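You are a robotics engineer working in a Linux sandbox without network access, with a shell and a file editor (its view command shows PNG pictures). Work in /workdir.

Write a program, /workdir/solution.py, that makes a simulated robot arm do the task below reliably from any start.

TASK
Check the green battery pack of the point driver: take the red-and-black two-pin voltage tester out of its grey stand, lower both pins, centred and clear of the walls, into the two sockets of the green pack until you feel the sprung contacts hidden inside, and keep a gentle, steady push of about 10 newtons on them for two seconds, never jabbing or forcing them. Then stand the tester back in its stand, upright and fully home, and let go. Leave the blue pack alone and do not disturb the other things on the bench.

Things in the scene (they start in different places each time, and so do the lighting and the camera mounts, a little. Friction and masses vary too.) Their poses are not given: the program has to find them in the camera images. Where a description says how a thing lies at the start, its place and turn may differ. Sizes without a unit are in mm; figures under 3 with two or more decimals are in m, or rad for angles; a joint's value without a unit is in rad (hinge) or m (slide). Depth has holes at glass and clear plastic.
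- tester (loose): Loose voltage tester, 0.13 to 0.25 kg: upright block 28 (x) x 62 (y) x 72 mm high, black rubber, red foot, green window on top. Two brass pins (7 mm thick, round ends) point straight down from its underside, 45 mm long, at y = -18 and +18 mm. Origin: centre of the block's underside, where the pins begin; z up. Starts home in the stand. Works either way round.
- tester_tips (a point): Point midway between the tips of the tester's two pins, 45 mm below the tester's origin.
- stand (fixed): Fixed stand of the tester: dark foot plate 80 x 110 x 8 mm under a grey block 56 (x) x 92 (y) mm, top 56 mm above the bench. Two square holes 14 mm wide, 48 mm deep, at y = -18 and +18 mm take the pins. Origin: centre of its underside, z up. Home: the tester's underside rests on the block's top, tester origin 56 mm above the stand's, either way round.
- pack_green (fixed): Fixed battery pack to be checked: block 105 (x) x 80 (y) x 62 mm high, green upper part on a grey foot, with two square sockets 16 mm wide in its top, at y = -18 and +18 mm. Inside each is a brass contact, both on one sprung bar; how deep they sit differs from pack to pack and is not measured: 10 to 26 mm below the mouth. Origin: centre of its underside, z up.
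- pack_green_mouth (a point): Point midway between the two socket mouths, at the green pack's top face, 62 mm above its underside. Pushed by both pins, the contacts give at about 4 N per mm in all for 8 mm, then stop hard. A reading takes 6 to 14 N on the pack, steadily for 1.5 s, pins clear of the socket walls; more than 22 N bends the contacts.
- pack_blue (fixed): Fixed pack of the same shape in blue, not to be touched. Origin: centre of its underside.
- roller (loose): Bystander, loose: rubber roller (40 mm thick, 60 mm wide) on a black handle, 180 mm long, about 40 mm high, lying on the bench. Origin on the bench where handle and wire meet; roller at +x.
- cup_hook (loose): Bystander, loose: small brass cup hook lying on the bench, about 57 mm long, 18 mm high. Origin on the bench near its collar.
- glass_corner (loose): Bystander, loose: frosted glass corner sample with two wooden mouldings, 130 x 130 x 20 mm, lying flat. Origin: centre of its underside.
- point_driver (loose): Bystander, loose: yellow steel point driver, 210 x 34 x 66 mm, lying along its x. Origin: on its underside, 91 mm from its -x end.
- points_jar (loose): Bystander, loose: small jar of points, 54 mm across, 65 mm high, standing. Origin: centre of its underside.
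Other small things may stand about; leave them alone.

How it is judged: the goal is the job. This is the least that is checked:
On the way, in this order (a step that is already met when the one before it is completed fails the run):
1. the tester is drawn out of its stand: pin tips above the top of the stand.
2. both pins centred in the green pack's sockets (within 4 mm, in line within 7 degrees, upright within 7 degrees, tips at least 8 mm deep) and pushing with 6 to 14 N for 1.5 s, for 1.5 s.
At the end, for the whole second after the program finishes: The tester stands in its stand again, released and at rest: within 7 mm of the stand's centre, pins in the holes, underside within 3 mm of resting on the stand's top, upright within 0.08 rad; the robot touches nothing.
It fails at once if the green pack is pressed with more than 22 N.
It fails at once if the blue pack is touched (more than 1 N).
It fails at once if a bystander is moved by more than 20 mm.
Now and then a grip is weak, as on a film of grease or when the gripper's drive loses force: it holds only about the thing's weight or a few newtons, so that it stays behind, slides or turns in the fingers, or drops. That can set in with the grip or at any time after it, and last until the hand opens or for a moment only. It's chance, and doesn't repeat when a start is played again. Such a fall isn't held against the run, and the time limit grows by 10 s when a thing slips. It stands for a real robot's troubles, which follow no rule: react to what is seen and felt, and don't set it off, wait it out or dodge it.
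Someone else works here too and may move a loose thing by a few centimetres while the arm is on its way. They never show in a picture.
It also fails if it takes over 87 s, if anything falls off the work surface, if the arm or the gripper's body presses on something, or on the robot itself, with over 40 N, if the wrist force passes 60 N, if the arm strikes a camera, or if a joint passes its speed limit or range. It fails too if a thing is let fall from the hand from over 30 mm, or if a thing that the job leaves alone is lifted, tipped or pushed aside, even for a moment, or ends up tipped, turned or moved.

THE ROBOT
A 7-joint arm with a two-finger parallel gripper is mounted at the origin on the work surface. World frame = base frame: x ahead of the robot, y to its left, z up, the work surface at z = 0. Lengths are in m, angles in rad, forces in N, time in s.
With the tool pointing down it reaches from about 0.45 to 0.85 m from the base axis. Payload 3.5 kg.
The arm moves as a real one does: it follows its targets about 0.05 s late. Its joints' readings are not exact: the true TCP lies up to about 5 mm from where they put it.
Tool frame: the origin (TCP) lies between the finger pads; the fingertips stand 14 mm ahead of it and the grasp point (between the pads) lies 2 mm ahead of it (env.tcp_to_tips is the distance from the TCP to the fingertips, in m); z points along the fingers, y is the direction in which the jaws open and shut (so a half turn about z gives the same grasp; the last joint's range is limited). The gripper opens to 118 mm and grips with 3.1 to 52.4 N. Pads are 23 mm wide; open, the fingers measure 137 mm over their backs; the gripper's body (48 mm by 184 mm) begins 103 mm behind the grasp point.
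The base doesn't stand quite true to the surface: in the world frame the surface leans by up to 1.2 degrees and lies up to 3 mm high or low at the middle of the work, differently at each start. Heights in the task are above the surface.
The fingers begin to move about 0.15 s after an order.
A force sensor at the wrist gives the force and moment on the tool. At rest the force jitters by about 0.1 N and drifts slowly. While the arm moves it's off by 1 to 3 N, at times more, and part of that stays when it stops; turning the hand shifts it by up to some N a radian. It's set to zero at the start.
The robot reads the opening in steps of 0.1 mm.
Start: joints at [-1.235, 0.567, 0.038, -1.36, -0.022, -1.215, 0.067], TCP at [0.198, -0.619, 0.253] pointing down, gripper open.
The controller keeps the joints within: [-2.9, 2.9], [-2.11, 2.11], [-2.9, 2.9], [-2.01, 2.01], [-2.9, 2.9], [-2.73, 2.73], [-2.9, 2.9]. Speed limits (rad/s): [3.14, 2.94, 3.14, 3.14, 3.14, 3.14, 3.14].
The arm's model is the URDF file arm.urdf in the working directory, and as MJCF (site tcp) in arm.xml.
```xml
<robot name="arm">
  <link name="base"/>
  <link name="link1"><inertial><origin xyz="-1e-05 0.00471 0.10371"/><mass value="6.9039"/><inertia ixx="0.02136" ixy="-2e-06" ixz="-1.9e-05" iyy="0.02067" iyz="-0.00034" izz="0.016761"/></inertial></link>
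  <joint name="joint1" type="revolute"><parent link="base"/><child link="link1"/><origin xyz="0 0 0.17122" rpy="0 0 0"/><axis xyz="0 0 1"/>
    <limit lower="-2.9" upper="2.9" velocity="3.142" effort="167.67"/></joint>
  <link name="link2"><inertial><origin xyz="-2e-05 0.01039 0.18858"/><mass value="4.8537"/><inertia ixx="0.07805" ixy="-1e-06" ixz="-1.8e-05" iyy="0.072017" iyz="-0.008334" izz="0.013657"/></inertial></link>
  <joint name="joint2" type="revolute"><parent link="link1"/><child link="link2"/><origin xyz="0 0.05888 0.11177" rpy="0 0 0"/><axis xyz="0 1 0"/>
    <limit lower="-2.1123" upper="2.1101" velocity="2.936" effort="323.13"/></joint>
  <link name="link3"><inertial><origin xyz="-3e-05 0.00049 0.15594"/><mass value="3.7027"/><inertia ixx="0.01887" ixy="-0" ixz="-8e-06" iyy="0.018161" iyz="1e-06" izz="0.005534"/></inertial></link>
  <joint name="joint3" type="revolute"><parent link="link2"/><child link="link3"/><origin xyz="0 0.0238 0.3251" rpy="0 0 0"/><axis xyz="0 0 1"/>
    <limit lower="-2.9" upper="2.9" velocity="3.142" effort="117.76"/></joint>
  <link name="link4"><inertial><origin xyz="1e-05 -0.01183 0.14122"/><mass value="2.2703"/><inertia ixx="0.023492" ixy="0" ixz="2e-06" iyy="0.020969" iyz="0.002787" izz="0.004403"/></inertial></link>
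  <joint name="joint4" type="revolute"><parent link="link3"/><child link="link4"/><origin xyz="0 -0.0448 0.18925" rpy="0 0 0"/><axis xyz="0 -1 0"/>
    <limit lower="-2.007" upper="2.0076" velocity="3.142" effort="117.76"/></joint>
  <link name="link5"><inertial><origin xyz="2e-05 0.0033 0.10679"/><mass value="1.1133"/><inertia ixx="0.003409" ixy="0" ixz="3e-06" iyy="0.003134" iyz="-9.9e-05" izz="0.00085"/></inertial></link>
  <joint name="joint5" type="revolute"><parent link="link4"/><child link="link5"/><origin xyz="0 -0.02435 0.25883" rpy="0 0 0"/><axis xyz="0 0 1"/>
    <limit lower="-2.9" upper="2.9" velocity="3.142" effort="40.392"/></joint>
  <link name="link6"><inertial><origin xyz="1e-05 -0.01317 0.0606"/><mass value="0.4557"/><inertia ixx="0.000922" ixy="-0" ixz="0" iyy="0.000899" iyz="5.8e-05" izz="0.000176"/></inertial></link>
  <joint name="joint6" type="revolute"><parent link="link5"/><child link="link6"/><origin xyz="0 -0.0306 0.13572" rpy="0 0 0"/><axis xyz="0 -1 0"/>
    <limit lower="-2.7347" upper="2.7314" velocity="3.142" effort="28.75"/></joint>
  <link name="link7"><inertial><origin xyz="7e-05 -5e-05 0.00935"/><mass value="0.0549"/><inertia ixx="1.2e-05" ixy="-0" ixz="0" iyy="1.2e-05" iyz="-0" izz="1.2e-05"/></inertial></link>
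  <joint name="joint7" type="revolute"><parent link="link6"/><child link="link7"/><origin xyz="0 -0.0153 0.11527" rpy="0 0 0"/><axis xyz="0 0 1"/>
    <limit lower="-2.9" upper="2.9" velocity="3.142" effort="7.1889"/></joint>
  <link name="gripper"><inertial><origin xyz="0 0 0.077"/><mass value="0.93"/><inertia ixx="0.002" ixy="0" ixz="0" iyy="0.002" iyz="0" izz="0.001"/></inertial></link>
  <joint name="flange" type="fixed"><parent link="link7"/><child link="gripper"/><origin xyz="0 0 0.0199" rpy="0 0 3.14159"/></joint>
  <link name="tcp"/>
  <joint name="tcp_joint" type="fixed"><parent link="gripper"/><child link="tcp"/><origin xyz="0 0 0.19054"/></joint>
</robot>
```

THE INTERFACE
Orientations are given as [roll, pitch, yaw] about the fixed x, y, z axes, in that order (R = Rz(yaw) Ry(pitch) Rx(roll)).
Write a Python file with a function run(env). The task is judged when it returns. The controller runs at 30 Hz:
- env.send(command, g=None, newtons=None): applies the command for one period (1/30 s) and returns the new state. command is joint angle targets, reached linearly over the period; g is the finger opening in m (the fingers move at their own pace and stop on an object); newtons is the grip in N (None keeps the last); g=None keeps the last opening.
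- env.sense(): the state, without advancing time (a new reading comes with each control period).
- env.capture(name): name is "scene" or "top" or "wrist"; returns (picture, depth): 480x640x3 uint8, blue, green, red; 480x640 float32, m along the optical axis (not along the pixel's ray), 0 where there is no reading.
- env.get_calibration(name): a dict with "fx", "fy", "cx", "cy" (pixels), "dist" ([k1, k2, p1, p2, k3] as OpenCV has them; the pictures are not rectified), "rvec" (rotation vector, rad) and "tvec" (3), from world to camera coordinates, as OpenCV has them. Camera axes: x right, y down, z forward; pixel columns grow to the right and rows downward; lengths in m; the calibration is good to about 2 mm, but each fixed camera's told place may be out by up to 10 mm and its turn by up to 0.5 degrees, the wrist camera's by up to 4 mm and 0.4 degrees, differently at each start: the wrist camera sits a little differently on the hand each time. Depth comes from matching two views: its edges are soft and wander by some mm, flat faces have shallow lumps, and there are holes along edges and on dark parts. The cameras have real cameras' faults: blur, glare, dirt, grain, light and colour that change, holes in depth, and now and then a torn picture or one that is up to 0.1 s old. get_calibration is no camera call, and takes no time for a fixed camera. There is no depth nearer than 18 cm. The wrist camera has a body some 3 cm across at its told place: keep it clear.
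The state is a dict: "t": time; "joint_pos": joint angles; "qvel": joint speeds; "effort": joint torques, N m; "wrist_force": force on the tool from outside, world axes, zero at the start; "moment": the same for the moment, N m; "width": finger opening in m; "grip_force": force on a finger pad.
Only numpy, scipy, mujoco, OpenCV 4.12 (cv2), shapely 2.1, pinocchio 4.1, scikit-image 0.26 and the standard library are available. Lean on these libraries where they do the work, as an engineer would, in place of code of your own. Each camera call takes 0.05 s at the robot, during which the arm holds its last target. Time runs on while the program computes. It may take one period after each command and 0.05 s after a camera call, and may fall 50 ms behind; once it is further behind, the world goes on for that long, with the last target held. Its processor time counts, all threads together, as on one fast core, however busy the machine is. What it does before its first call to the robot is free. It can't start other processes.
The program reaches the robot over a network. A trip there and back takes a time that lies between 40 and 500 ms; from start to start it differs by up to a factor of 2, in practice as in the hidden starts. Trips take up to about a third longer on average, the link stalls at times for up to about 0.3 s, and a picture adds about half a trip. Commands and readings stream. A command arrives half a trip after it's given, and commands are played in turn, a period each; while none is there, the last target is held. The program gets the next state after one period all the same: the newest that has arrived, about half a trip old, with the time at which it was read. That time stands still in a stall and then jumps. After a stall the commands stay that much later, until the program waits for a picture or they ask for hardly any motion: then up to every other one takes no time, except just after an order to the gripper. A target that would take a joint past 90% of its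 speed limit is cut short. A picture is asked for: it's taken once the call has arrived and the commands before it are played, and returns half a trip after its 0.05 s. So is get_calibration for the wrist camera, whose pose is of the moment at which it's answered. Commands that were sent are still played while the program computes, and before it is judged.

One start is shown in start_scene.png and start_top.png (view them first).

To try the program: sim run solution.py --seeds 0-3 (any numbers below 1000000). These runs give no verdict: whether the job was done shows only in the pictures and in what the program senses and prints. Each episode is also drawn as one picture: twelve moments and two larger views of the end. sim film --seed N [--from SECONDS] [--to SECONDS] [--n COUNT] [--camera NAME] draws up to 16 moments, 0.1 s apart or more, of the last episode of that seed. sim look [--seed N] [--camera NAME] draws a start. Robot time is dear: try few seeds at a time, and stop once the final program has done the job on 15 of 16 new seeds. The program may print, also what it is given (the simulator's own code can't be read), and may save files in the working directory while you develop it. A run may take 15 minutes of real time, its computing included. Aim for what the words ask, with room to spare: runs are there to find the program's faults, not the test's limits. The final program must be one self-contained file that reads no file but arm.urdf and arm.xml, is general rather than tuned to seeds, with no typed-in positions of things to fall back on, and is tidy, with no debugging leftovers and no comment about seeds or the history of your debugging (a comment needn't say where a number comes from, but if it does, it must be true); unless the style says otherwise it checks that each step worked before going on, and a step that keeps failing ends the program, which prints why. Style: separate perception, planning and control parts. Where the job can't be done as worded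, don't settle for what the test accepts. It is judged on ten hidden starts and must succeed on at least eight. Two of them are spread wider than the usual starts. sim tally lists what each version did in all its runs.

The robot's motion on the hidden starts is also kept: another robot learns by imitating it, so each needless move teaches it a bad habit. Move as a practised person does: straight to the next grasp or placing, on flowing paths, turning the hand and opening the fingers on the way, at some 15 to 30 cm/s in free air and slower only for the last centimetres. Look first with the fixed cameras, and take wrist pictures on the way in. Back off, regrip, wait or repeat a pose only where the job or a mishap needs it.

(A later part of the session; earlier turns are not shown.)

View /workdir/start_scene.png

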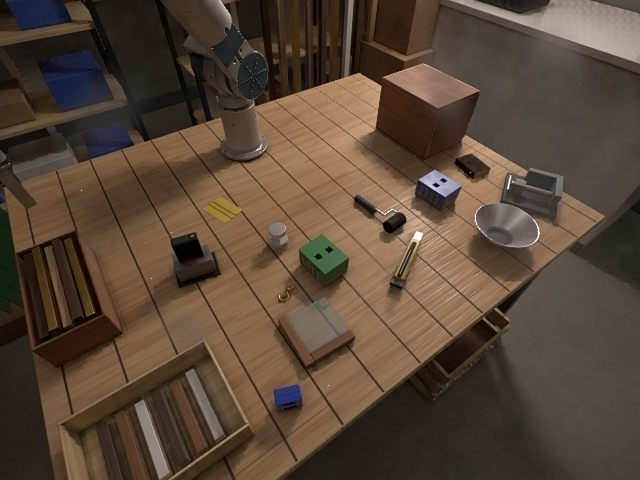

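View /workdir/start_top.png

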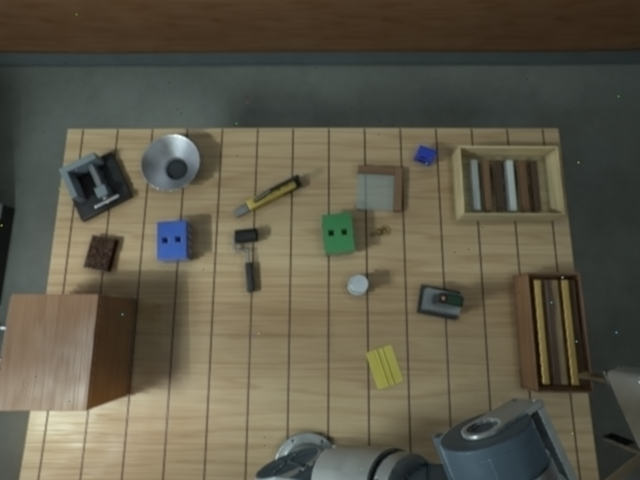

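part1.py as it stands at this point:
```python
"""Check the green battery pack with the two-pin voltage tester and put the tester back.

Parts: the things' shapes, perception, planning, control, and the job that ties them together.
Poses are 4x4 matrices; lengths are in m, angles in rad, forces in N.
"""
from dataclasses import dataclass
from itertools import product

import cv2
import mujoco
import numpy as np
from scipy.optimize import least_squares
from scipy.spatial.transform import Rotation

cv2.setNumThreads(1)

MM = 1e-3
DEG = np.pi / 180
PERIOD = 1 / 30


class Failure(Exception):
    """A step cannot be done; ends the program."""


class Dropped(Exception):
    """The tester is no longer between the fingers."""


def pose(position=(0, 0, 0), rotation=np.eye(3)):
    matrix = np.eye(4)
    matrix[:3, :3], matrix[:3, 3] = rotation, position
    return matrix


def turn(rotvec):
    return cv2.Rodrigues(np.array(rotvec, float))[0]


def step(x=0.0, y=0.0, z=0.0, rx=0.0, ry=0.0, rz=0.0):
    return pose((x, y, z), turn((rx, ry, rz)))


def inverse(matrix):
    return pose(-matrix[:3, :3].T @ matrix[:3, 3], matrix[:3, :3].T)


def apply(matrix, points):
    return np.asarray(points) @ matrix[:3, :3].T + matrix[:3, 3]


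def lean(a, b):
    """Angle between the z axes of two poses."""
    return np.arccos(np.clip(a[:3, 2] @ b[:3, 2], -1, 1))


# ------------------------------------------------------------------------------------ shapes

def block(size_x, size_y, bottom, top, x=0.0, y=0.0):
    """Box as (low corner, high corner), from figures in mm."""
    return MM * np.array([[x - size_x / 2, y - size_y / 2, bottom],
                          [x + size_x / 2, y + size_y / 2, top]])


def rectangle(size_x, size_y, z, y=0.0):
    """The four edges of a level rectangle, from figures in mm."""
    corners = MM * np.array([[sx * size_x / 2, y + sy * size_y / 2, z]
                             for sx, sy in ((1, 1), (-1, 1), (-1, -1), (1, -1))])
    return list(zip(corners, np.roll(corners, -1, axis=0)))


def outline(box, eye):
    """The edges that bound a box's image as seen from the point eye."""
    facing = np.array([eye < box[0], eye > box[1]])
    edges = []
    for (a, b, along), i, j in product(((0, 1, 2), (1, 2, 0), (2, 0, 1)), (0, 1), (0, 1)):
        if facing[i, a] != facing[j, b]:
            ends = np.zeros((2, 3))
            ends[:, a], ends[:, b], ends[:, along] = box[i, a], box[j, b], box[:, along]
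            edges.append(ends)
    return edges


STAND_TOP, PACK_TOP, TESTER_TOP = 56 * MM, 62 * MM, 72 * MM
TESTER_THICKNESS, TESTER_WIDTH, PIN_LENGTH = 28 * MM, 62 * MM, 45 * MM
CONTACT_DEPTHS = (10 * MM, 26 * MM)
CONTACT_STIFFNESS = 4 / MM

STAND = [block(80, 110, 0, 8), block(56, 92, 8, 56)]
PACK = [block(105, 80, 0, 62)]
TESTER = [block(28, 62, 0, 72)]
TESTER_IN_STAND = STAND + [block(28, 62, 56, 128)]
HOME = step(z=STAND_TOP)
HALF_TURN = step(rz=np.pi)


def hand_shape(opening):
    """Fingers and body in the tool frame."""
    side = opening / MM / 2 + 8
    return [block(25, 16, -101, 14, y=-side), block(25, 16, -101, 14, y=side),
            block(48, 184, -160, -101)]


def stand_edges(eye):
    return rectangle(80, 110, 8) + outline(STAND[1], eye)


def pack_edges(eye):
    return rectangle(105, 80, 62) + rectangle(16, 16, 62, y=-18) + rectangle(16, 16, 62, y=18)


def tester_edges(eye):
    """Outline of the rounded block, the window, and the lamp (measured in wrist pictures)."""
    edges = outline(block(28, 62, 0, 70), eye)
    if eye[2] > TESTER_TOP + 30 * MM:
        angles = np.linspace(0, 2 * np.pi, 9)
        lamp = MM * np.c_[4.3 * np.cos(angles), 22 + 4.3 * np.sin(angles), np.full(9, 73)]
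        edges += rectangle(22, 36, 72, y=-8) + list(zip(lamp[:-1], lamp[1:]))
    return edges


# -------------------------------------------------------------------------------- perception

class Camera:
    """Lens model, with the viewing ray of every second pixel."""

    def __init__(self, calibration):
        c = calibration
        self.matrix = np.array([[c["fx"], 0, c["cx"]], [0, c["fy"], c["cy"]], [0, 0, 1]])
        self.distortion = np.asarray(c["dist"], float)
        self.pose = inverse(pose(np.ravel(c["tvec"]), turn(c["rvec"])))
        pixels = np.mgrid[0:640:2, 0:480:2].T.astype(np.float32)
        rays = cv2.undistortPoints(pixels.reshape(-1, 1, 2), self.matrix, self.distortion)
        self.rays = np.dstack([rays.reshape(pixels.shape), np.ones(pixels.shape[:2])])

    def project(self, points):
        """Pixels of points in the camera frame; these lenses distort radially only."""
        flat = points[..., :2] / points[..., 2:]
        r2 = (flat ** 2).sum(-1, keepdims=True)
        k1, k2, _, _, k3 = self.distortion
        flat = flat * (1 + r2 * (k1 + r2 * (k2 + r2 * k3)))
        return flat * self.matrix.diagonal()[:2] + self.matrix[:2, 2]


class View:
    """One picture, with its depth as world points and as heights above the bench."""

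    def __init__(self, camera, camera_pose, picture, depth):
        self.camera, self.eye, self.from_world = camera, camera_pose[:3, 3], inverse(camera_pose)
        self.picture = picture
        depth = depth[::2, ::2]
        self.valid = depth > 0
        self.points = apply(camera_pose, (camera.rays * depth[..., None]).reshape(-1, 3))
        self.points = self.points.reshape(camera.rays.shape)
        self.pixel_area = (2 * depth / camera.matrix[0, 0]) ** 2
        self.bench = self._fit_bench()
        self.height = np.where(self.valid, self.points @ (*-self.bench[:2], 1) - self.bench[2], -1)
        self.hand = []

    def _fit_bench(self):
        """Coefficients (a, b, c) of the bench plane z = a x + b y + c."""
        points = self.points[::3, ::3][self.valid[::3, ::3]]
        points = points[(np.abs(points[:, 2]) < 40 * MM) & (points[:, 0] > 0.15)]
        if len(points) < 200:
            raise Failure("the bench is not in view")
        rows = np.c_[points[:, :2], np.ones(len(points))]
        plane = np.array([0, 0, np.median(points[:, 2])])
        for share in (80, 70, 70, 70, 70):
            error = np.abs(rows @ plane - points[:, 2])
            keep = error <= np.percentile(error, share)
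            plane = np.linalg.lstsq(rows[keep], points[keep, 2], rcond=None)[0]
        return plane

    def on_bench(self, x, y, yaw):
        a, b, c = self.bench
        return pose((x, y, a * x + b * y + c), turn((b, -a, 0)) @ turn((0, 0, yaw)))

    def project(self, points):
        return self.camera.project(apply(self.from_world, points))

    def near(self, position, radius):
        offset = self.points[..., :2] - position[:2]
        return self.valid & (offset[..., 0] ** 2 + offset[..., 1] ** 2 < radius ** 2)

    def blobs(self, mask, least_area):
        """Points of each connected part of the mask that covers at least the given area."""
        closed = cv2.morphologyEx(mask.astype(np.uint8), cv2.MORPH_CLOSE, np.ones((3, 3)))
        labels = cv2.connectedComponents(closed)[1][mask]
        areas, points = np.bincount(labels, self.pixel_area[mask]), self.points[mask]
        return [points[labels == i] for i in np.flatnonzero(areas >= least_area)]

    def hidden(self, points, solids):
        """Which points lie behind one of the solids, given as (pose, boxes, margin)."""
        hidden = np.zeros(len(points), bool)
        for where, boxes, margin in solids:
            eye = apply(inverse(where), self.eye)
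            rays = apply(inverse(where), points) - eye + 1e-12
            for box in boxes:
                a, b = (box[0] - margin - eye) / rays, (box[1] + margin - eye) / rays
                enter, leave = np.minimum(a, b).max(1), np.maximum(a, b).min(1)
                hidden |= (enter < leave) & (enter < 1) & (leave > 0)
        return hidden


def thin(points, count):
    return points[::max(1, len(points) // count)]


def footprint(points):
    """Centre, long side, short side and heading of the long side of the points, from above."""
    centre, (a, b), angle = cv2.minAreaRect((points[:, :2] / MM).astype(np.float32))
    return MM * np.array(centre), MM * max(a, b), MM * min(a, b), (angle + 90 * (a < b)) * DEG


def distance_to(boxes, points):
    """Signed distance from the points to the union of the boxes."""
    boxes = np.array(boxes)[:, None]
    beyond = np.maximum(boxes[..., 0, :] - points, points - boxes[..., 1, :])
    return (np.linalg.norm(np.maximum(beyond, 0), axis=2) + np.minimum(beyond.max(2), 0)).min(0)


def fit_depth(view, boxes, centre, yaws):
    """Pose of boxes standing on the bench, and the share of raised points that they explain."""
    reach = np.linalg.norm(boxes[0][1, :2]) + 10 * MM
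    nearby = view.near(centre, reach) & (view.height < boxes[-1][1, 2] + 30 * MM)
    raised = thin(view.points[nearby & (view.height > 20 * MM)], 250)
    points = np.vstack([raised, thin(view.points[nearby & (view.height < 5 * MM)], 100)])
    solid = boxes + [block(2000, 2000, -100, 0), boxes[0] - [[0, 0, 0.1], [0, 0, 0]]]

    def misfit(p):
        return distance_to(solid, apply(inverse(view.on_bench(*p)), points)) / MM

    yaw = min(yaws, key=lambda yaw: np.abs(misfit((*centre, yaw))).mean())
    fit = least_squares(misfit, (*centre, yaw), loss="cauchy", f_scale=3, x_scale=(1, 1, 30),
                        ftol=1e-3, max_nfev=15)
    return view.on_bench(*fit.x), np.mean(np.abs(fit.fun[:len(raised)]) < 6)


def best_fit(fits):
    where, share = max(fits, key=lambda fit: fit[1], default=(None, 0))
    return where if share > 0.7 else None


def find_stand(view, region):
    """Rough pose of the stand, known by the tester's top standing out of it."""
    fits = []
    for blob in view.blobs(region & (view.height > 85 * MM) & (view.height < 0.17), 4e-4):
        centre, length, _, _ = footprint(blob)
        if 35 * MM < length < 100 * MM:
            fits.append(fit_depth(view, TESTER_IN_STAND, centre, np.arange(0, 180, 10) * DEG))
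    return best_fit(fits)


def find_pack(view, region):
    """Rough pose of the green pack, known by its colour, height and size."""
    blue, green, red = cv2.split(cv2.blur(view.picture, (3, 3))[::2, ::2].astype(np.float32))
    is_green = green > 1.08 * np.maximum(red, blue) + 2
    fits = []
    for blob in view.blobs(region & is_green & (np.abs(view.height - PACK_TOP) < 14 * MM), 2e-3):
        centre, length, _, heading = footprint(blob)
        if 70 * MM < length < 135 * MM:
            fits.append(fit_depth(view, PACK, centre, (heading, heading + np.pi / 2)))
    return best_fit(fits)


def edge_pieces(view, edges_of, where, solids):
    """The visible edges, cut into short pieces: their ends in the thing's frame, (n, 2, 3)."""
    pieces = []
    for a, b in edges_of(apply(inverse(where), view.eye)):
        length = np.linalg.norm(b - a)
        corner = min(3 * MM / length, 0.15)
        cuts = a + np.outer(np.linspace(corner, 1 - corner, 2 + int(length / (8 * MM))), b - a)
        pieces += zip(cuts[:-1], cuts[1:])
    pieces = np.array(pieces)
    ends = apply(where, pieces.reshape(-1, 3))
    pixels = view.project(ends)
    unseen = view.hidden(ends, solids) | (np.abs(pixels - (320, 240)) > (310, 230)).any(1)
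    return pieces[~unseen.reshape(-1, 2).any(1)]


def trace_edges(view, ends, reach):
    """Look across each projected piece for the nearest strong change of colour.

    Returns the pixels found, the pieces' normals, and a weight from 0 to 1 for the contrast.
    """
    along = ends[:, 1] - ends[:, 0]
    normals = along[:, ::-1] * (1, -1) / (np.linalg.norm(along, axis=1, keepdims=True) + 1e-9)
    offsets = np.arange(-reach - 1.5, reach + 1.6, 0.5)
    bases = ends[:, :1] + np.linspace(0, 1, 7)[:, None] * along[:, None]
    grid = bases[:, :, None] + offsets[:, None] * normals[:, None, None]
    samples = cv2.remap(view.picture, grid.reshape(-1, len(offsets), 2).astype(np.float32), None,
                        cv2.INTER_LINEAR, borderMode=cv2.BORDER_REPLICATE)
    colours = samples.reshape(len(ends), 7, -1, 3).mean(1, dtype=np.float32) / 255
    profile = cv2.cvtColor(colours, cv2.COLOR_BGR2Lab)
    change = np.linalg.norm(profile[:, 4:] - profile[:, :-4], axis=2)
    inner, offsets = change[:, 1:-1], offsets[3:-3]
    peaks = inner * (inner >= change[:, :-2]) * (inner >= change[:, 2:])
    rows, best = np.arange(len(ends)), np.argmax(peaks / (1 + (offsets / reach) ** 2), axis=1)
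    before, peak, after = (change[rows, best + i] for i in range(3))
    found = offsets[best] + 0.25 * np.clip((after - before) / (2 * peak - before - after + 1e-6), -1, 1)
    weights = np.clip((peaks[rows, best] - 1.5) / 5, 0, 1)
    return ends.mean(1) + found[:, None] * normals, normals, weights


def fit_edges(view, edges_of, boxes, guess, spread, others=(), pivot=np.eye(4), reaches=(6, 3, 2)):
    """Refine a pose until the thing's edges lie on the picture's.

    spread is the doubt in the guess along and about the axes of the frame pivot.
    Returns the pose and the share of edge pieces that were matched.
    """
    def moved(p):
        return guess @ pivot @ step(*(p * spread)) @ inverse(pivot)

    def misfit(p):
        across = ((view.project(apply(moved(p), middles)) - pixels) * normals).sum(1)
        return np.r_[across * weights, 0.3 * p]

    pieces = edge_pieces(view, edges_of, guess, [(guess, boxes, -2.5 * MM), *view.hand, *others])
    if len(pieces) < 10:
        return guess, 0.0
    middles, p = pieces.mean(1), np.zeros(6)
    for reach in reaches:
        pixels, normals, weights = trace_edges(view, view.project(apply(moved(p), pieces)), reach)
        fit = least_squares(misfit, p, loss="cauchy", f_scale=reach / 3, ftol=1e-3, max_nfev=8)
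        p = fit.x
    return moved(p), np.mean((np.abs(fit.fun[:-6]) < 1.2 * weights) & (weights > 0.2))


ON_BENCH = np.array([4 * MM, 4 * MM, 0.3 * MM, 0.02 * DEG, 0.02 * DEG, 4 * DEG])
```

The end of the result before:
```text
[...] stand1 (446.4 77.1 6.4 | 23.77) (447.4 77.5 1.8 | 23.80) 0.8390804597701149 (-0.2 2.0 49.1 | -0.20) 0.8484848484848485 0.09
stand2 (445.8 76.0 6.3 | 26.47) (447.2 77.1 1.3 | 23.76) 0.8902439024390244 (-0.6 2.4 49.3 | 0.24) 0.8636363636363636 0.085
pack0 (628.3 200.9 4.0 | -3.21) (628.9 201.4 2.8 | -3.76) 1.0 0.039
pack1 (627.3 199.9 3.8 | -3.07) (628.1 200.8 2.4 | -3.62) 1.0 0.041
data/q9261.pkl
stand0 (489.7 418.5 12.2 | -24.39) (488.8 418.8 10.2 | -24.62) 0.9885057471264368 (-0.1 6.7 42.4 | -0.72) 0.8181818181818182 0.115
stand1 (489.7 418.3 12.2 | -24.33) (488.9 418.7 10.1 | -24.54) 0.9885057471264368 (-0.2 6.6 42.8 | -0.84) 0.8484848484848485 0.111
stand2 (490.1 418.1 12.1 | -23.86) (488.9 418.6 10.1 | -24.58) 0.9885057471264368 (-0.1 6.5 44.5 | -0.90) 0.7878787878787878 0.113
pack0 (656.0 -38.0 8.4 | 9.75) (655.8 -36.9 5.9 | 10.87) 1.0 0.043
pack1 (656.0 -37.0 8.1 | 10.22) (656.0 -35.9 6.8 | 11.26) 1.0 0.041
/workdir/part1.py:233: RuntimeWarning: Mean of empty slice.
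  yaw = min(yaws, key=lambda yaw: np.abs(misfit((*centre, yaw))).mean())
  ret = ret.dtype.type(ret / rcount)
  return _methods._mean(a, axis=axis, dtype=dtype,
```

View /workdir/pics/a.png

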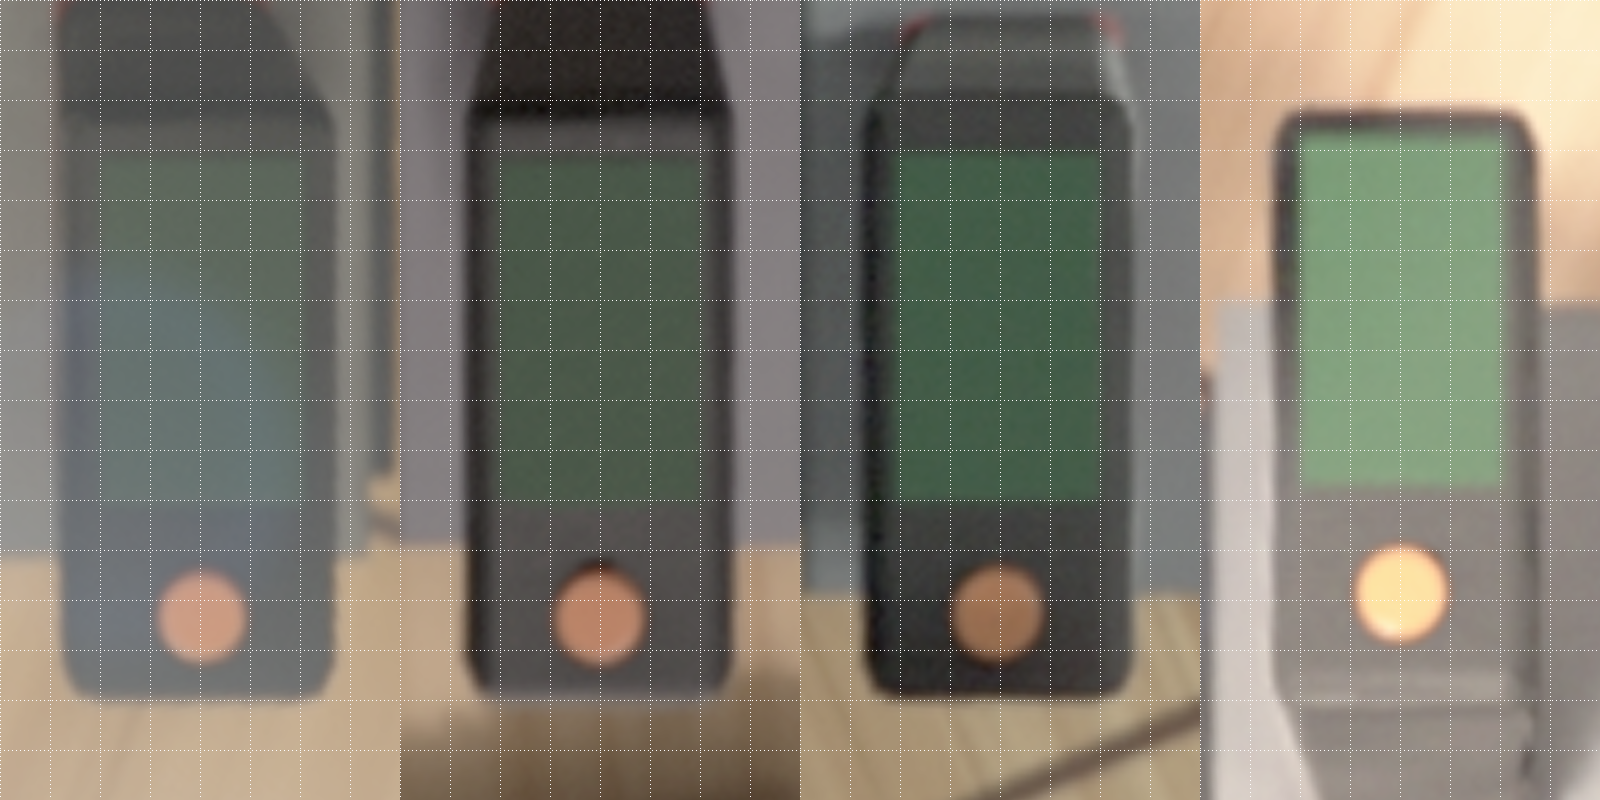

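```bash
cd /workdir; python - <<'E'
s=open('part1.py').read()
s=s.replace("return np.r_[across * weights, 0.3 * p]","return np.r_[weights * reach / 2 * np.arctan(across / (reach / 2)), 0.7 * p]")
s=s.replace('''        fit = least_squares(misfit, p, loss="cauchy", f_scale=reach / 3, ftol=1e-3, max_nfev=8)
        p = fit.x''','''        fit = least_squares(misfit, p, ftol=1e-2, max_nfev=6)
        p = fit.x''')
s=s.replace("np.abs(fit.fun[:-6]) < 1.2 * weights","np.abs(fit.fun[:-6]) < 0.85 * weights")
s=s.replace("rectangle(22, 36, 72, y=-8)","rectangle(20, 35, 72.5, y=-8)").replace("4.3 * np.cos(angles), 22 + 4.3","4.7 * np.cos(angles), 20.5 + 4.7").replace("np.full(9, 73)","np.full(9, 74)")
open('part1.py','w').write(s)
E
OMP_NUM_THREADS=1 python t1.py 2>&1 | grep -v '^top\|^scene'
python - <<'E'
import pickle
from part1 import *
x=pickle.load(open('data/p2.pkl','rb'))
for i in (0,1):
  im,d,c=x['top'][i];C=Camera(c);v=View(C,C.pose,im,d)
  for b in v.blobs(v.near(np.zeros(2),.9)&(v.height>.085)&(v.height<.17),1e-4): print(len(b),footprint(b),v.pixel_area[150,140])
  print()
E
```

View /workdir/pics/a.png

```text
/workdir/part1.py:233: RuntimeWarning: Mean of empty slice.
  yaw = min(yaws, key=lambda yaw: np.abs(misfit((*centre, yaw))).mean())
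numpy/_core/_methods.py:144: RuntimeWarning: invalid value encountered in scalar divide
  ret = ret.dtype.type(ret / rcount)
numpy/_core/fromnumeric.py:3860: RuntimeWarning: Mean of empty slice.
  return _methods._mean(a, axis=axis, dtype=dtype,
data/q0062.pkl
stand0 (427.0 -421.1 -6.2 | -21.05) (427.1 -421.0 -6.6 | -20.88) 0.9655172413793104 (0.0 0.5 55.8 | -0.78) 0.7272727272727273 0.17
stand1 (428.7 -422.6 -5.1 | -20.20) (428.0 -422.3 -5.5 | -20.68) 0.9885057471264368 (0.1 0.0 55.7 | -0.97) 0.7424242424242424 0.062
stand2 (428.1 -422.7 -5.1 | -20.79) (427.9 -422.7 -5.5 | -20.73) 0.9655172413793104 (0.0 0.7 55.8 | -0.60) 0.696969696969697 0.061
pack0 (533.7 132.1 3.1 | -20.26) (532.8 133.4 3.0 | -20.10) 0.9821428571428571 0.035
pack1 (534.2 131.6 3.9 | -20.46) (534.4 131.6 3.8 | -20.14) 1.0 0.037
data/q6489.pkl
stand0 (480.7 -7.6 -0.7 | 5.79) (481.2 -7.8 -0.9 | 4.62) 0.9885057471264368 (-0.1 -0.3 55.7 | -0.56) 0.5454545454545454 0.076
stand1 (480.6 -7.9 -0.6 | 4.41) (481.2 -8.0 -0.8 | 4.65) 0.9885057471264368 (-0.3 -0.3 55.8 | -1.37) 0.5757575757575758 0.067
stand2 (479.3 -8.8 -0.8 | 6.07) (481.1 -8.7 -0.9 | 4.74) 0.9770114942528736 (-0.1 0.7 55.7 | -0.95) 0.6363636363636364 0.056
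pack0 (623.6 229.2 4.1 | -15.50) (624.1 229.5 4.1 | -15.19) 0.9433962264150944 0.028
pack1 (622.6 228.8 5.3 | -14.96) (624.3 228.6 5.3 | -15.21) 1.0 0.028
data/q7544.pkl
stand0 (447.4 77.8 6.4 | 25.56) (447.3 77.6 6.1 | 23.72) 0.8045977011494253 (-0.0 -1.0 55.7 | 0.33) 0.5454545454545454 0.065
stand1 (446.4 77.1 6.4 | 23.77) (447.3 77.4 6.0 | 23.81) 0.7931034482758621 (-0.1 -0.7 55.7 | 0.11) 0.5 0.07
stand2 (445.8 76.0 6.3 | 26.47) (447.2 76.9 5.9 | 23.96) 0.8048780487804879 (-0.0 -0.7 55.6 | -1.16) 0.5454545454545454 0.073
pack0 (628.3 200.9 4.0 | -3.21) (628.7 201.2 3.7 | -3.72) 1.0 0.03
pack1 (627.3 199.9 3.8 | -3.07) (628.0 200.5 3.5 | -3.64) 1.0 0.029
data/q9261.pkl
stand0 (489.7 418.5 12.2 | -24.39) (488.9 419.0 12.0 | -24.55) 0.8620689655172413 (-0.2 0.4 55.8 | 0.07) 0.7727272727272727 0.071
stand1 (489.7 418.3 12.2 | -24.33) (489.0 418.9 12.0 | -24.49) 0.8505747126436781 (-0.2 0.4 55.8 | 0.00) 0.7727272727272727 0.071
stand2 (490.1 418.1 12.1 | -23.86) (489.0 418.7 11.8 | -24.51) 0.8275862068965517 (-0.2 0.3 55.8 | -0.16) 0.6363636363636364 0.072
pack0 (656.0 -38.0 8.4 | 9.75) (655.6 -37.3 8.0 | 10.87) 1.0 0.028
pack1 (656.0 -37.0 8.1 | 10.22) (656.1 -36.1 8.0 | 11.24) 1.0 0.026
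673 (array([ 0.34511774, -0.62844196]), 0.25399830627441405, 0.11732456970214844, 0.06449163326719844) 2.5934262270679854e-05
13 (array([0.4433096 , 0.06383312]), 0.037139896392822266, 0.018741891860961913, 3.0023840302472258) 2.5934262270679854e-05
25 (array([0.42506693, 0.10392841]), 0.02858083152770996, 0.022325679779052737, 0.7086325449759142) 2.5934262270679854e-05
452 (array([0.29441614, 0.50584384]), 0.26194168090820313, 0.017051054000854493, 0.009239872772138145) 2.5934262270679854e-05

663 (array([ 0.343737  , -0.62702307]), 0.2552333679199219, 0.10548775482177734, 3.1307884753634507) 2.568268811119269e-05
43 (array([0.43126511, 0.0882933 ]), 0.06428299713134766, 0.027754899978637695, 1.8903390724289302) 2.568268811119269e-05
5 (array([0.43240005, 0.64645288]), 0.029477479934692383, 0.0004647517502307892, 1.5015621279361067) 2.568268811119269e-05
449 (array([0.29699704, 0.50587097]), 0.26190338134765623, 0.021428287506103517, 0.04622654266797174) 2.568268811119269e-05
```

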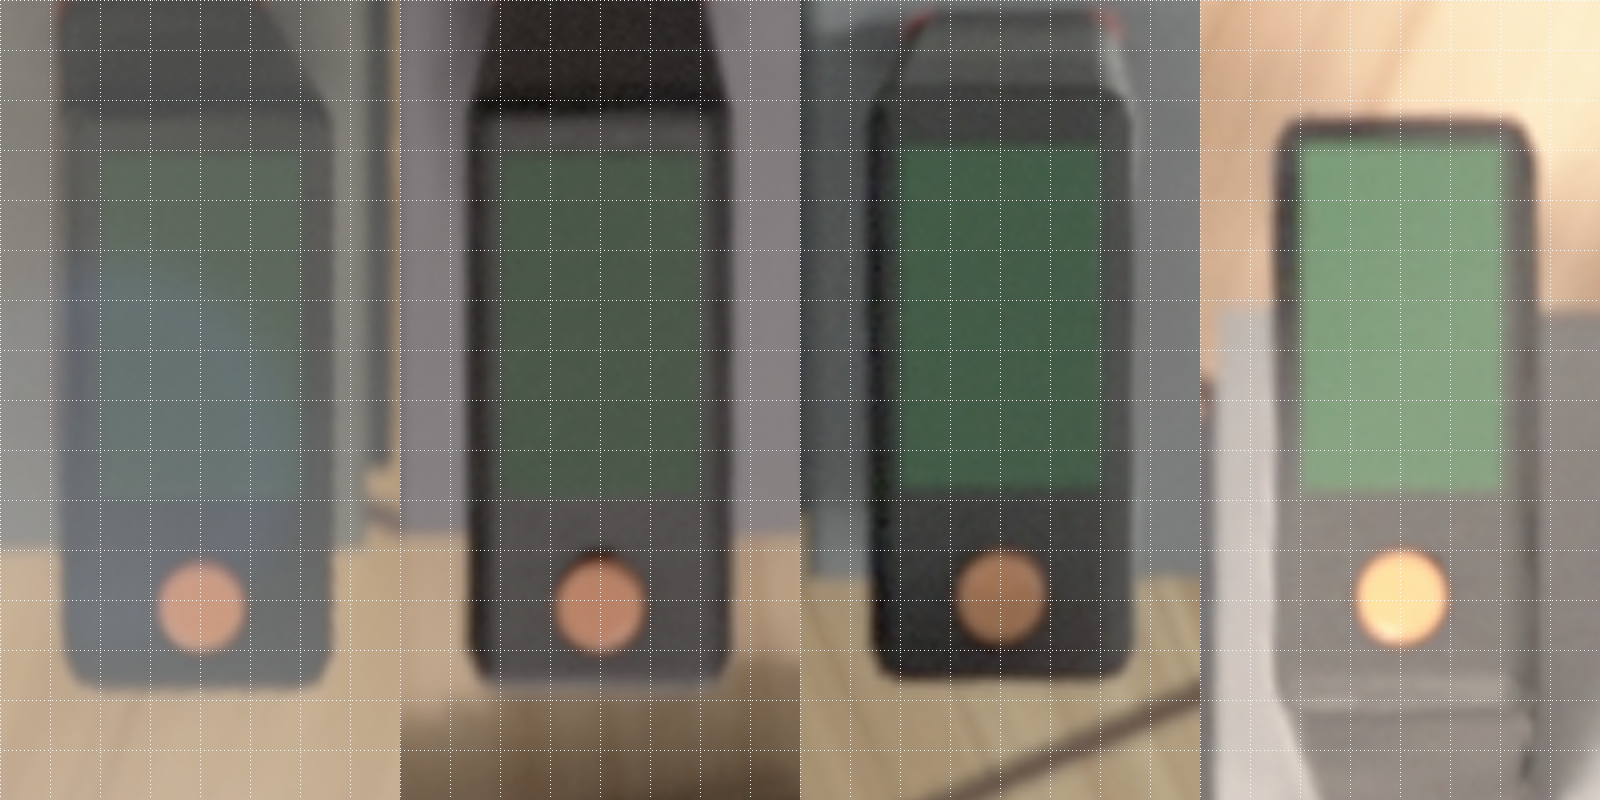

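```bash
cd /workdir; python - <<'E'
s=open('part1.py').read()
s=s.replace("outline(block(28, 62, 0, 70), eye)","outline(block(27.4, 60.5, 1, 69), eye)")
s=s.replace("rectangle(20, 35, 72.5, y=-8)","rectangle(20, 34, 72.5, y=-8)").replace("4.7 * np.cos(angles), 20.5 + 4.7","4.7 * np.cos(angles), 19.5 + 4.7")
s=s.replace('''    for blob in view.blobs(region & (view.height > 85 * MM) & (view.height < 0.17), 4e-4):
        centre, length, _, _ = footprint(blob)
        if 35 * MM < length < 100 * MM:
''','''    for blob in view.blobs(region & (view.height > 85 * MM) & (view.height < 0.17), 2e-4):
        centre, length, _, _ = footprint(blob)
        if length < 100 * MM:
            body = view.near(centre, 80 * MM) & (view.height > 40 * MM) & (view.height < 0.14)
            centre = view.points[body].mean(0)[:2] if body.any() else centre
''')
s=s.replace('''    points = np.vstack([raised,''','''    if len(raised) < 30:
        return None, 0.0
    points = np.vstack([raised,''')
s+='''

def locate_stand(view, rough):
    """Exact poses of the stand and of the tester standing in it, or None."""
    stand = find_stand(view, view.near(rough[:3, 3], 90 * MM))
    if stand is None:
        return None
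    stand, share = fit_edges(view, stand_edges, STAND, stand, ON_BENCH,
                             [(stand @ HOME, TESTER, 2 * MM)])
    tester, _ = max((fit_edges(view, tester_edges, TESTER, stand @ HOME @ way, ON_BENCH,
                               reaches=(5, 2)) for way in (np.eye(4), HALF_TURN)),
                    key=lambda fit: fit[1])
    return (stand, tester) if share > 0.55 else None


def locate_pack(view, rough, tester):
    """Exact pose of the green pack, partly hidden by the tester in the hand, or None."""
    pack = find_pack(view, view.near(rough[:3, 3], 100 * MM))
    if pack is None:
        return None
    pack, share = fit_edges(view, pack_edges, PACK, pack, ON_BENCH, [(tester, TESTER, 2 * MM)],
                            reaches=(10, 5, 2))
    return pack if share > 0.65 else None


def locate_held(view, expected):
    """Pose of the tester between the pads, or None. It can slide and turn in their plane."""
    spread = np.array([2 * MM, 3 * MM, 3 * MM, 3 * DEG, 0.2 * DEG, 0.2 * DEG])
    tester, share = fit_edges(view, tester_edges, TESTER, expected, spread, pivot=step(z=50 * MM),
                              reaches=(8, 4, 2))
    return tester if share > 0.5 else None


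def finger_midline(view, tcp, opening):
    """How far along the jaws' direction the fingertips' middle is seen from the TCP."""
    points = apply(inverse(tcp), view.points[view.valid & (view.height > 0.14)])
    tips = points[(np.abs(points[:, 0]) < 18 * MM) & (np.abs(points[:, 2] - 5 * MM) < 14 * MM)
                  & (np.abs(np.abs(points[:, 1]) - opening / 2 - 4 * MM) < 11 * MM), 1]
    left, right = tips[tips < 0], tips[tips > 0]
    if min(len(left), len(right)) < 12:
        return 0.0
    return (np.percentile(left, 5) + np.percentile(right, 95)) / 2
'''
open('part1.py','w').write(s)
E
cat > part2.py <<'E'


# ---------------------------------------------------------------------------------- planning

FREE_SPEED, NEAR_SPEED, HOLE_SPEED = 0.28, 0.12, 0.06
TURN_SPEED = 1.3
INNER_RADIUS = 0.50
POINT_DOWN = turn((np.pi, 0, 0))
GRIP_DEPTH = 17 * MM
PINCH = step(z=TESTER_TOP - GRIP_DEPTH) @ step(rz=np.pi / 2) @ pose(rotation=POINT_DOWN)


class Kinematics:
    """The arm's model. Joint 3, which swings the elbow, is chosen; the other six are solved."""

    SOLVED = [0, 1, 3, 4, 5, 6]

    def __init__(self):
        self.model = mujoco.MjModel.from_xml_path("arm.xml")
        self.data = mujoco.MjData(self.model)

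    def tcp(self, joints):
        self.data.qpos[:] = joints
        mujoco.mj_kinematics(self.model, self.data)
        return pose(self.data.site_xpos[0], self.data.site_xmat[0].reshape(3, 3))

    def solve(self, target, elbow, joints, rounds=3):
        joints, jacobian = joints.copy(), np.zeros((6, 7))
        joints[2] = elbow
        for _ in range(rounds):
            now = self.tcp(joints)
            mujoco.mj_comPos(self.model, self.data)
            mujoco.mj_jacSite(self.model, self.data, jacobian[:3], jacobian[3:], 0)
            error = np.r_[target[:3, 3] - now[:3, 3],
                          cv2.Rodrigues(target[:3, :3] @ now[:3, :3].T)[0].ravel()]
            j = jacobian[:, self.SOLVED]
            change = j.T @ np.linalg.solve(j @ j.T + 1e-6 * np.eye(6), error)
            joints[self.SOLVED] += change / max(1, np.abs(change).max() / 0.5)
        return joints

    def allowed(self, joints, margin):
        low, high = self.model.jnt_range.T
        return np.all((joints > low + margin) & (joints < high - margin))

    def reaches(self, target, margin=0.06):
        """Whether the pose can be taken with every joint inside its range."""
        point = waypoint(target)
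        bearing = np.arctan2(point[1], point[0])
        start = np.array([bearing, 0.5, 0, -1.6, 0, -1.0, bearing - point[3]])
        joints = self.solve(target, elbow_for(target), start, rounds=12)
        return self.allowed(joints, margin) and np.allclose(self.tcp(joints), target, atol=1e-3)


def elbow_for(target):
    """Swinging the elbow out keeps joint 4 inside its range close to the base."""
    return -np.clip((0.52 - np.hypot(*target[:2, 3])) / 0.1, 0, 1.4)


def waypoint(target, elbow=0.0):
    """A tool pose as (x, y, z, yaw, pitch, roll, elbow), its yaw on the last joint's side."""
    yaw, pitch, roll = Rotation.from_matrix(target[:3, :3] @ POINT_DOWN).as_euler("ZYX")
    bearing = np.arctan2(target[1, 3], target[0, 3])
    yaw = bearing + (yaw - bearing + np.pi) % (2 * np.pi) - np.pi
    return np.r_[target[:3, 3], yaw, pitch, roll, elbow]


def pose_of(point):
    return pose(point[:3], Rotation.from_euler("ZYX", point[3:6]).as_matrix() @ POINT_DOWN)


def raised(target, height):
    return step(z=height) @ target


def plan_path(start, legs, rounding=0.4):
    """Waypoints, one per period, through legs of (waypoint, speed), with flowing corners.

    Legs are straight, but bend around the base where they would pass too close to it.
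    """
    times, points = [0.0], [start]
    for goal, speed in legs:
        leg = np.linspace(points[-1], goal, 25)
        radii = np.hypot(leg[:, 0], leg[:, 1])
        least = np.minimum(np.linspace(radii[0], radii[-1], len(leg)), INNER_RADIUS)
        leg[:, :2] *= np.maximum(1, least / radii)[:, None]
        for change, point in zip(np.diff(leg, axis=0), leg[1:]):
            times.append(times[-1] + max(np.linalg.norm(change[:3]) / speed,
                                         np.abs(change[3:]).max() / TURN_SPEED, 1e-6))
            points.append(point)
    window = np.hanning(int(rounding / PERIOD) + 2)[1:-1]
    ticks = np.arange(2 - len(window), np.ceil(times[-1] / PERIOD) + len(window)) * PERIOD
    return np.array([np.convolve(np.interp(ticks, times, column), window / window.sum(), "valid")
                     for column in np.transpose(points)]).T


def least_turn(kinematics, now, options):
    """Of equivalent tool poses, the index of the reachable one that turns the hand least."""
    turns = [abs(waypoint(option)[3] - waypoint(now)[3]) for option in options]
    for index in np.argsort(turns):
        if kinematics.reaches(options[index]):
            return index
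    raise Failure("the arm cannot reach the place")


def highest_between(view, a, b, skip):
    """Height of the tallest thing under the straight way from a to b, other than at skip."""
    heights = cv2.medianBlur(view.height.astype(np.float32), 3)
    tall = (heights > 50 * MM) & (heights < 0.25) & ~view.near(skip, 70 * MM)
    points, way = view.points[tall][:, :2] - a[:2], b[:2] - a[:2]
    along = np.clip(points @ way / (way @ way + 1e-9), 0, 1)
    under = np.linalg.norm(points - along[:, None] * way, axis=1) < 55 * MM
    return heights[tall][under].max(initial=PACK_TOP)


# ----------------------------------------------------------------------------------- control

GRIP_FORCE = 40.0


class Robot:
    """Streams targets to the arm and watches what it feels."""

    def __init__(self, env, kinematics):
        self.env, self.kinematics = env, kinematics
        self.state = env.sense()
        self.joints = np.array(self.state["joint_pos"])
        self.point = waypoint(kinematics.tcp(self.joints), self.joints[2])
        self.forces = [np.zeros(3)]
        self.fresh = True
        self.opening = None
        self.holding = None
        self.cameras = {}
        self.mount = None

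    @property
    def tcp(self):
        return self.kinematics.tcp(self.state["joint_pos"])

    @property
    def target(self):
        return pose_of(self.point)

    def force(self, samples=1):
        return np.mean(self.forces[-samples:], axis=0)

    def look(self, name):
        picture, depth = self.env.capture(name)
        self.state = self.env.sense()
        if name not in self.cameras:
            self.cameras[name] = Camera(self.env.get_calibration(name))
        camera = self.cameras[name]
        if name != "wrist":
            return View(camera, camera.pose, picture, depth)
        view = View(camera, self.tcp @ self.mount, picture, depth)
        view.hand = [(self.tcp, hand_shape(self.state["width"]), 0.0)]
        return view

    def find_mount(self):
        """Read the wrist camera's place on the hand; the arm must be at rest."""
        camera = self.cameras["wrist"] = Camera(self.env.get_calibration("wrist"))
        self.state = self.env.sense()
        self.mount = inverse(self.tcp) @ camera.pose

    def send(self, point):
        joints = self.kinematics.solve(pose_of(point), point[6], self.joints)
        if not self.kinematics.allowed(joints, 0.01):
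            raise Failure("a joint would leave its range")
        state = self.env.send(joints, self.opening, GRIP_FORCE)
        self.fresh = state["t"] > self.state["t"]
        self.point, self.joints, self.state = point, joints, state
        if self.fresh:
            self.forces.append(np.array(state["wrist_force"]))

    def send_holding(self, point):
        self.send(point)
        if self.holding and self.state["width"] < self.holding - 8 * MM:
            self.holding = None
            raise Dropped

    def wait(self, seconds):
        for _ in range(round(seconds / PERIOD)):
            self.send_holding(self.point)

    def move(self, legs, elbow=None, stop=None, rounding=0.4):
        """Follow legs of (pose, speed[, elbow]); returns False if stop() ended it early."""
        elbow = self.point[6] if elbow is None else elbow
        path = plan_path(self.point, [(waypoint(leg[0], leg[2] if len(leg) > 2 else elbow), leg[1])
                                      for leg in legs], rounding)
        for point in path:
            self.send_holding(point)
            if stop and stop():
                return False
        return True

    def set_fingers(self, opening):
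        """Move the fingers and wait until they have arrived or have stopped on something."""
        self.holding, self.opening = None, opening
        closing, widths = opening < self.state["width"], []
        for _ in range(round(2.5 / PERIOD)):
            self.send(self.point)
            if self.fresh:
                widths.append(self.state["width"])
                stopped = len(widths) > 3 and np.ptp(widths[-3:]) < 0.3 * MM
                if abs(widths[-1] - opening) < 1.5 * MM or (
                        closing and stopped and self.state["grip_force"] > 0.5):
                    break
        return self.state["width"]

    def grip(self, size):
        """Close on a thing of the given size; returns whether it is between the pads."""
        width = self.set_fingers(0.0)
        self.holding = width if abs(width - size) < 4 * MM else None
        return self.holding is not None


class Push:
    """Straight, force-led motion of the hand along a direction, from where it is now."""

    def __init__(self, robot, direction, zero):
        self.robot, self.direction, self.zero = robot, direction, zero
        self.origin, self.ordered = robot.point.copy(), 0.0

    @property
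    def travel(self):
        return (self.robot.tcp[:3, 3] - self.origin[:3]) @ self.direction

    def force(self, samples=2):
        return (self.zero - self.robot.force(samples)) @ self.direction

    def advance(self, distance):
        self.ordered += distance
        self.robot.send_holding(self.origin + np.r_[self.direction * self.ordered, np.zeros(4)])

    def touch(self, threshold, limit, speed=12 * MM, lead=2.5 * MM):
        """Creep on until the force is felt (True) or the travel is used up (False).

        The target never runs more than lead ahead of the last reading, whatever the link's delay.
        """
        for _ in range(round((limit / speed * 4 + 2) / PERIOD)):
            if self.force() > threshold:
                return True
            if self.travel > limit:
                break
            self.advance(np.clip(self.travel + lead - self.ordered, 0, speed * PERIOD))
        return False

    def hold(self, wanted, seconds, stiffness, give):
        """Keep up the force for so long. Returns the forces, or None if the grip gave way."""
        start, held = self.travel, []
        for _ in range(round((seconds + 5) / PERIOD)):
            force = self.force()
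            if self.robot.fresh:
                steady = abs(force - wanted) < (2.5 if held else 1.0)
                held = held + [(self.robot.state["t"], force)] if steady else []
            if held and held[-1][0] - held[0][0] >= seconds:
                return np.array(held)[:, 1]
            if self.travel - start > give:
                break
            spring_left = self.travel + (wanted + 3 - force) / stiffness - self.ordered
            change = min(2.0 * PERIOD * (wanted - force) / stiffness, max(spring_left, 0))
            self.advance(change if self.robot.fresh else 0.0)
        return None


# --------------------------------------------------------------------------------------- job

PUSH_FORCE, PUSH_TIME = 10.0, 2.0
READY_OPENING = 60 * MM
TRIES = 3


class Job:
    def __init__(self, env, kinematics):
        self.kinematics = kinematics
        self.robot = Robot(env, kinematics)
        self.overview = self.stand = self.pack = None
        self.in_hand = None

    def observe(self, locate, what):
        """Take wrist pictures until locate finds what it looks for."""
        self.robot.wait(0.1)
        for _ in range(TRIES):
            found = locate(self.robot.look("wrist"))
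            if found is not None:
                return found
        raise Failure(f"the wrist camera cannot make out {what}")

    def survey(self):
        for name in ("top", "scene") * TRIES:
            view = self.robot.look(name)
            bench = view.near(np.zeros(2), 0.95) & (view.points[..., 0] > 0.2)
            self.overview = self.overview or view
            self.stand = find_stand(view, bench) if self.stand is None else self.stand
            self.pack = find_pack(view, bench) if self.pack is None else self.pack
            if self.stand is not None and self.pack is not None:
                return self.robot.find_mount()
        raise Failure("the fixed cameras do not show both the tester and the green pack")

    def either_way(self, tester, grasp):
        """The tool pose for the tester's pose or its half turn, whichever is handier."""
        options = [tester @ way @ grasp for way in (np.eye(4), HALF_TURN)]
        return options[least_turn(self.kinematics, self.robot.target, options)]

    def take(self):
        robot = self.robot
        grasp = self.either_way(self.stand @ HOME, PINCH)
        robot.opening = READY_OPENING
        robot.move([(raised(grasp, 70 * MM), FREE_SPEED)], elbow_for(grasp), rounding=0.6)

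        def locate(view):
            shift = finger_midline(view, robot.tcp, robot.state["width"])
            found = locate_stand(view, self.stand)
            if found is None:
                return None
            robot.mount = step(y=-shift) @ robot.mount
            return [pose(-shift * robot.tcp[:3, 1]) @ where for where in found]

        self.stand, tester = self.observe(locate, "the tester in its stand")
        grasp = self.either_way(tester, PINCH)
        robot.opening = 50 * MM
        robot.move([(grasp @ step(z=-38 * MM), NEAR_SPEED), (grasp @ step(z=-10 * MM), NEAR_SPEED),
                    (grasp, HOLE_SPEED)])
        if not robot.grip(TESTER_THICKNESS):
            raise Failure("the fingers did not close on the tester")
        self.in_hand = inverse(robot.tcp) @ tester

    def carry(self, tester, rise):
        """Draw the pins straight out by rise and bring them above the tester's next place."""
        robot = self.robot
        goal = self.either_way(tester, inverse(self.in_hand))
        clear, above = robot.target @ step(z=-rise), goal @ step(z=-40 * MM)
        tips = apply(self.in_hand, (0, 0, -PIN_LENGTH))[2]
        level = highest_between(self.overview, clear[:3, 3], goal[:3, 3], self.stand[:3, 3]) + 45 * MM + tips
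        up = raised(clear, max(level - clear[2, 3], 0))
        up[:2, 3] += (above - clear)[:2, 3] * 0.1
        robot.move([(robot.target @ step(z=-12 * MM), HOLE_SPEED, robot.point[6]), (clear, NEAR_SPEED, robot.point[6]),
                    (up, FREE_SPEED, robot.point[6]), (above, FREE_SPEED)], elbow_for(goal), rounding=0.5)

    def locate_in_hand(self, view):
        tester = locate_held(view, self.robot.tcp @ self.in_hand)
        if tester is not None:
            self.in_hand = inverse(self.robot.tcp) @ tester
        return tester

    def measure(self):
        robot = self.robot
        mouth = step(z=PACK_TOP + PIN_LENGTH)
        self.carry(self.pack @ mouth, 58 * MM)

        def locate(view):
            tester = self.locate_in_hand(view)
            return None if tester is None else locate_pack(view, self.pack, tester)

        self.pack = self.observe(locate, "the tester and the green pack")
        entry = self.either_way(self.pack @ mouth, inverse(self.in_hand))
        up = self.pack[:3, 2]
        robot.move([(pose(18 * MM * up) @ entry, NEAR_SPEED), (pose(8 * MM * up) @ entry, HOLE_SPEED),
                    (pose(2 * MM * up) @ entry, 0.03)], rounding=0.3)
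        push = Push(robot, -up, robot.force(4))
        if not push.touch(2.0, CONTACT_DEPTHS[1] + 8 * MM):
            raise Failure("no contact")
        depth = push.travel - 2 * MM
        forces = push.hold(PUSH_FORCE, PUSH_TIME, CONTACT_STIFFNESS, 6 * MM)
        if forces is None:
            raise Failure("no hold")
        print(f"reading taken {depth / MM:.0f} mm deep, at {forces.min():.1f} to {forces.max():.1f} N")
        return push.ordered + 8 * MM

    def put_back(self, rise):
        robot = self.robot
        self.carry(self.stand @ HOME @ step(z=PIN_LENGTH), rise)
        self.observe(self.locate_in_hand, "the tester in the hand")
        home = self.either_way(self.stand @ HOME, inverse(self.in_hand))
        up = self.stand[:3, 2]
        robot.move([(pose(up * (PIN_LENGTH + 18 * MM)) @ home, NEAR_SPEED),
                    (pose(up * (PIN_LENGTH + 5 * MM)) @ home, HOLE_SPEED),
                    (pose(up * (PIN_LENGTH - 4 * MM)) @ home, 0.03),
                    (pose(up * 4 * MM) @ home, HOLE_SPEED)], rounding=0.3)
        push = Push(robot, -up, robot.force(4))
        seated = push.touch(2.5, 8 * MM, lead=1.5 * MM)
        print(seated, push.travel)
        robot.set_fingers(50 * MM)
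        robot.move([(robot.target @ step(z=-70 * MM), NEAR_SPEED)])
        stand, tester = self.observe(lambda view: locate_stand(view, self.stand), "the tester in its stand")
        print((inverse(stand) @ tester)[:3, 3] / MM)

    def run(self):
        self.survey()
        self.take()
        self.put_back(self.measure())


def run(env):
    try:
        Job(env, Kinematics()).run()
    except Failure as failure:
        print(f"stopped: {failure}")
E
cat > wrap.py <<'E'


import pickle as _pk, sys as _sys, traceback as _tb
_run=run
class _Env:
    def __init__(s,env): s.e=env;s.log=[];s.caps=[];s.cal={};s.tcp_to_tips=env.tcp_to_tips;s.job=None
    def _tag(s):
        f=_sys._getframe(2);n=[]
        while f:
            if f.f_code.co_name not in('run','send','send_holding','advance','<module>'): n.append(f.f_code.co_name)
            if isinstance(f.f_locals.get('self'),Job): s.job=f.f_locals['self']
            if f.f_code.co_name=='run': break
            f=f.f_back
        return '/'.join(n[::-1])
    def sense(s): return s.e.sense()
    def send(s,q,g=None,n=None):
        tag=s._tag();g,n=_inject(s,tag,g,n);st=s.e.send(q,g,n);s.log.append((tag,np.array(q),g,st));return st
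    def capture(s,n):
        tag=s._tag();im,d=s.e.capture(n);j=s.job
        s.caps.append(dict(tag=tag,name=n,im=im,d=d,s=s.e.sense(),mount=j.robot.mount,in_hand=j.in_hand,stand=j.stand,pack=j.pack));return im,d
    def get_calibration(s,n): s.cal[n]=s.e.get_calibration(n);return s.cal[n]
def _inject(s,tag,g,n): return g,n
def run(env):
    e=_Env(env)
    try: _run(e)
    except Exception: print(_tb.format_exc())
    name='r%05d'%(int(abs(e.cal['top']['tvec'][0])*1e8)%100000);print('log',name)
    j=e.job
    _pk.dump(dict(log=e.log,caps=e.caps,cal=e.cal,stand=j.stand,pack=j.pack,in_hand=j.in_hand,mount=j.robot.mount),open('/workdir/data/%s.pkl'%name,'wb'))
E
cat part1.py part2.py > solution.py; cat solution.py wrap.py > dev.py; sim run dev.py --seeds 0-3
```

```text
seed 0: ran (24.76 s, 0.16 s of it while the program computed)
  peaks (forces smoothed over 0.04 s; joint_speed as a share of its limit): {'wrist_N': 10.82, 'joint_speed': 0.27}
  printed:
    reading taken 21 mm deep, at 9.1 to 9.9 N
    True 0.006152422062348422
    [-1.65979516  0.4763893  55.79901107]
    log r92610
seed 1: ran (21.85 s, 0.12 s of it while the program computed)
  peaks (forces smoothed over 0.04 s; joint_speed as a share of its limit): {'wrist_N': 28.96, 'joint_speed': 0.47}
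  printed:
    reading taken 21 mm deep, at 9.1 to 9.9 N
    True 0.004834424252278623
    [-0.36475633 -0.37278183 55.76788486]
    log r75443
seed 2: ran (22.02 s, 0.16 s of it while the program computed)
  peaks (forces smoothed over 0.04 s; joint_speed as a share of its limit): {'wrist_N': 15.57, 'joint_speed': 0.32}
  printed:
    reading taken 18 mm deep, at 9.5 to 10.4 N
    True 0.005382043030870166
    [ 0.51830207  2.24063622 55.8892298 ]
    log r00622
seed 3: ran (20.47 s, 0.15 s of it while the program computed)
  peaks (forces smoothed over 0.04 s; joint_speed as a share of its limit): {'wrist_N': 26.53, 'joint_speed': 0.34}
  printed:
    reading taken 18 mm deep, at 8.9 to 9.4 N
    True 0.005672012952235438
    [ 0.07955774 -1.06242403 55.72679766]
    log r64891
seed 0 drawn, picture: /workdir/pics/film_14_0.png
seed 1 drawn, picture: /workdir/pics/film_14_1.png
seed 2 drawn, picture: /workdir/pics/film_14_2.png
seed 3 drawn, picture: /workdir/pics/film_14_3.png
4 run
```

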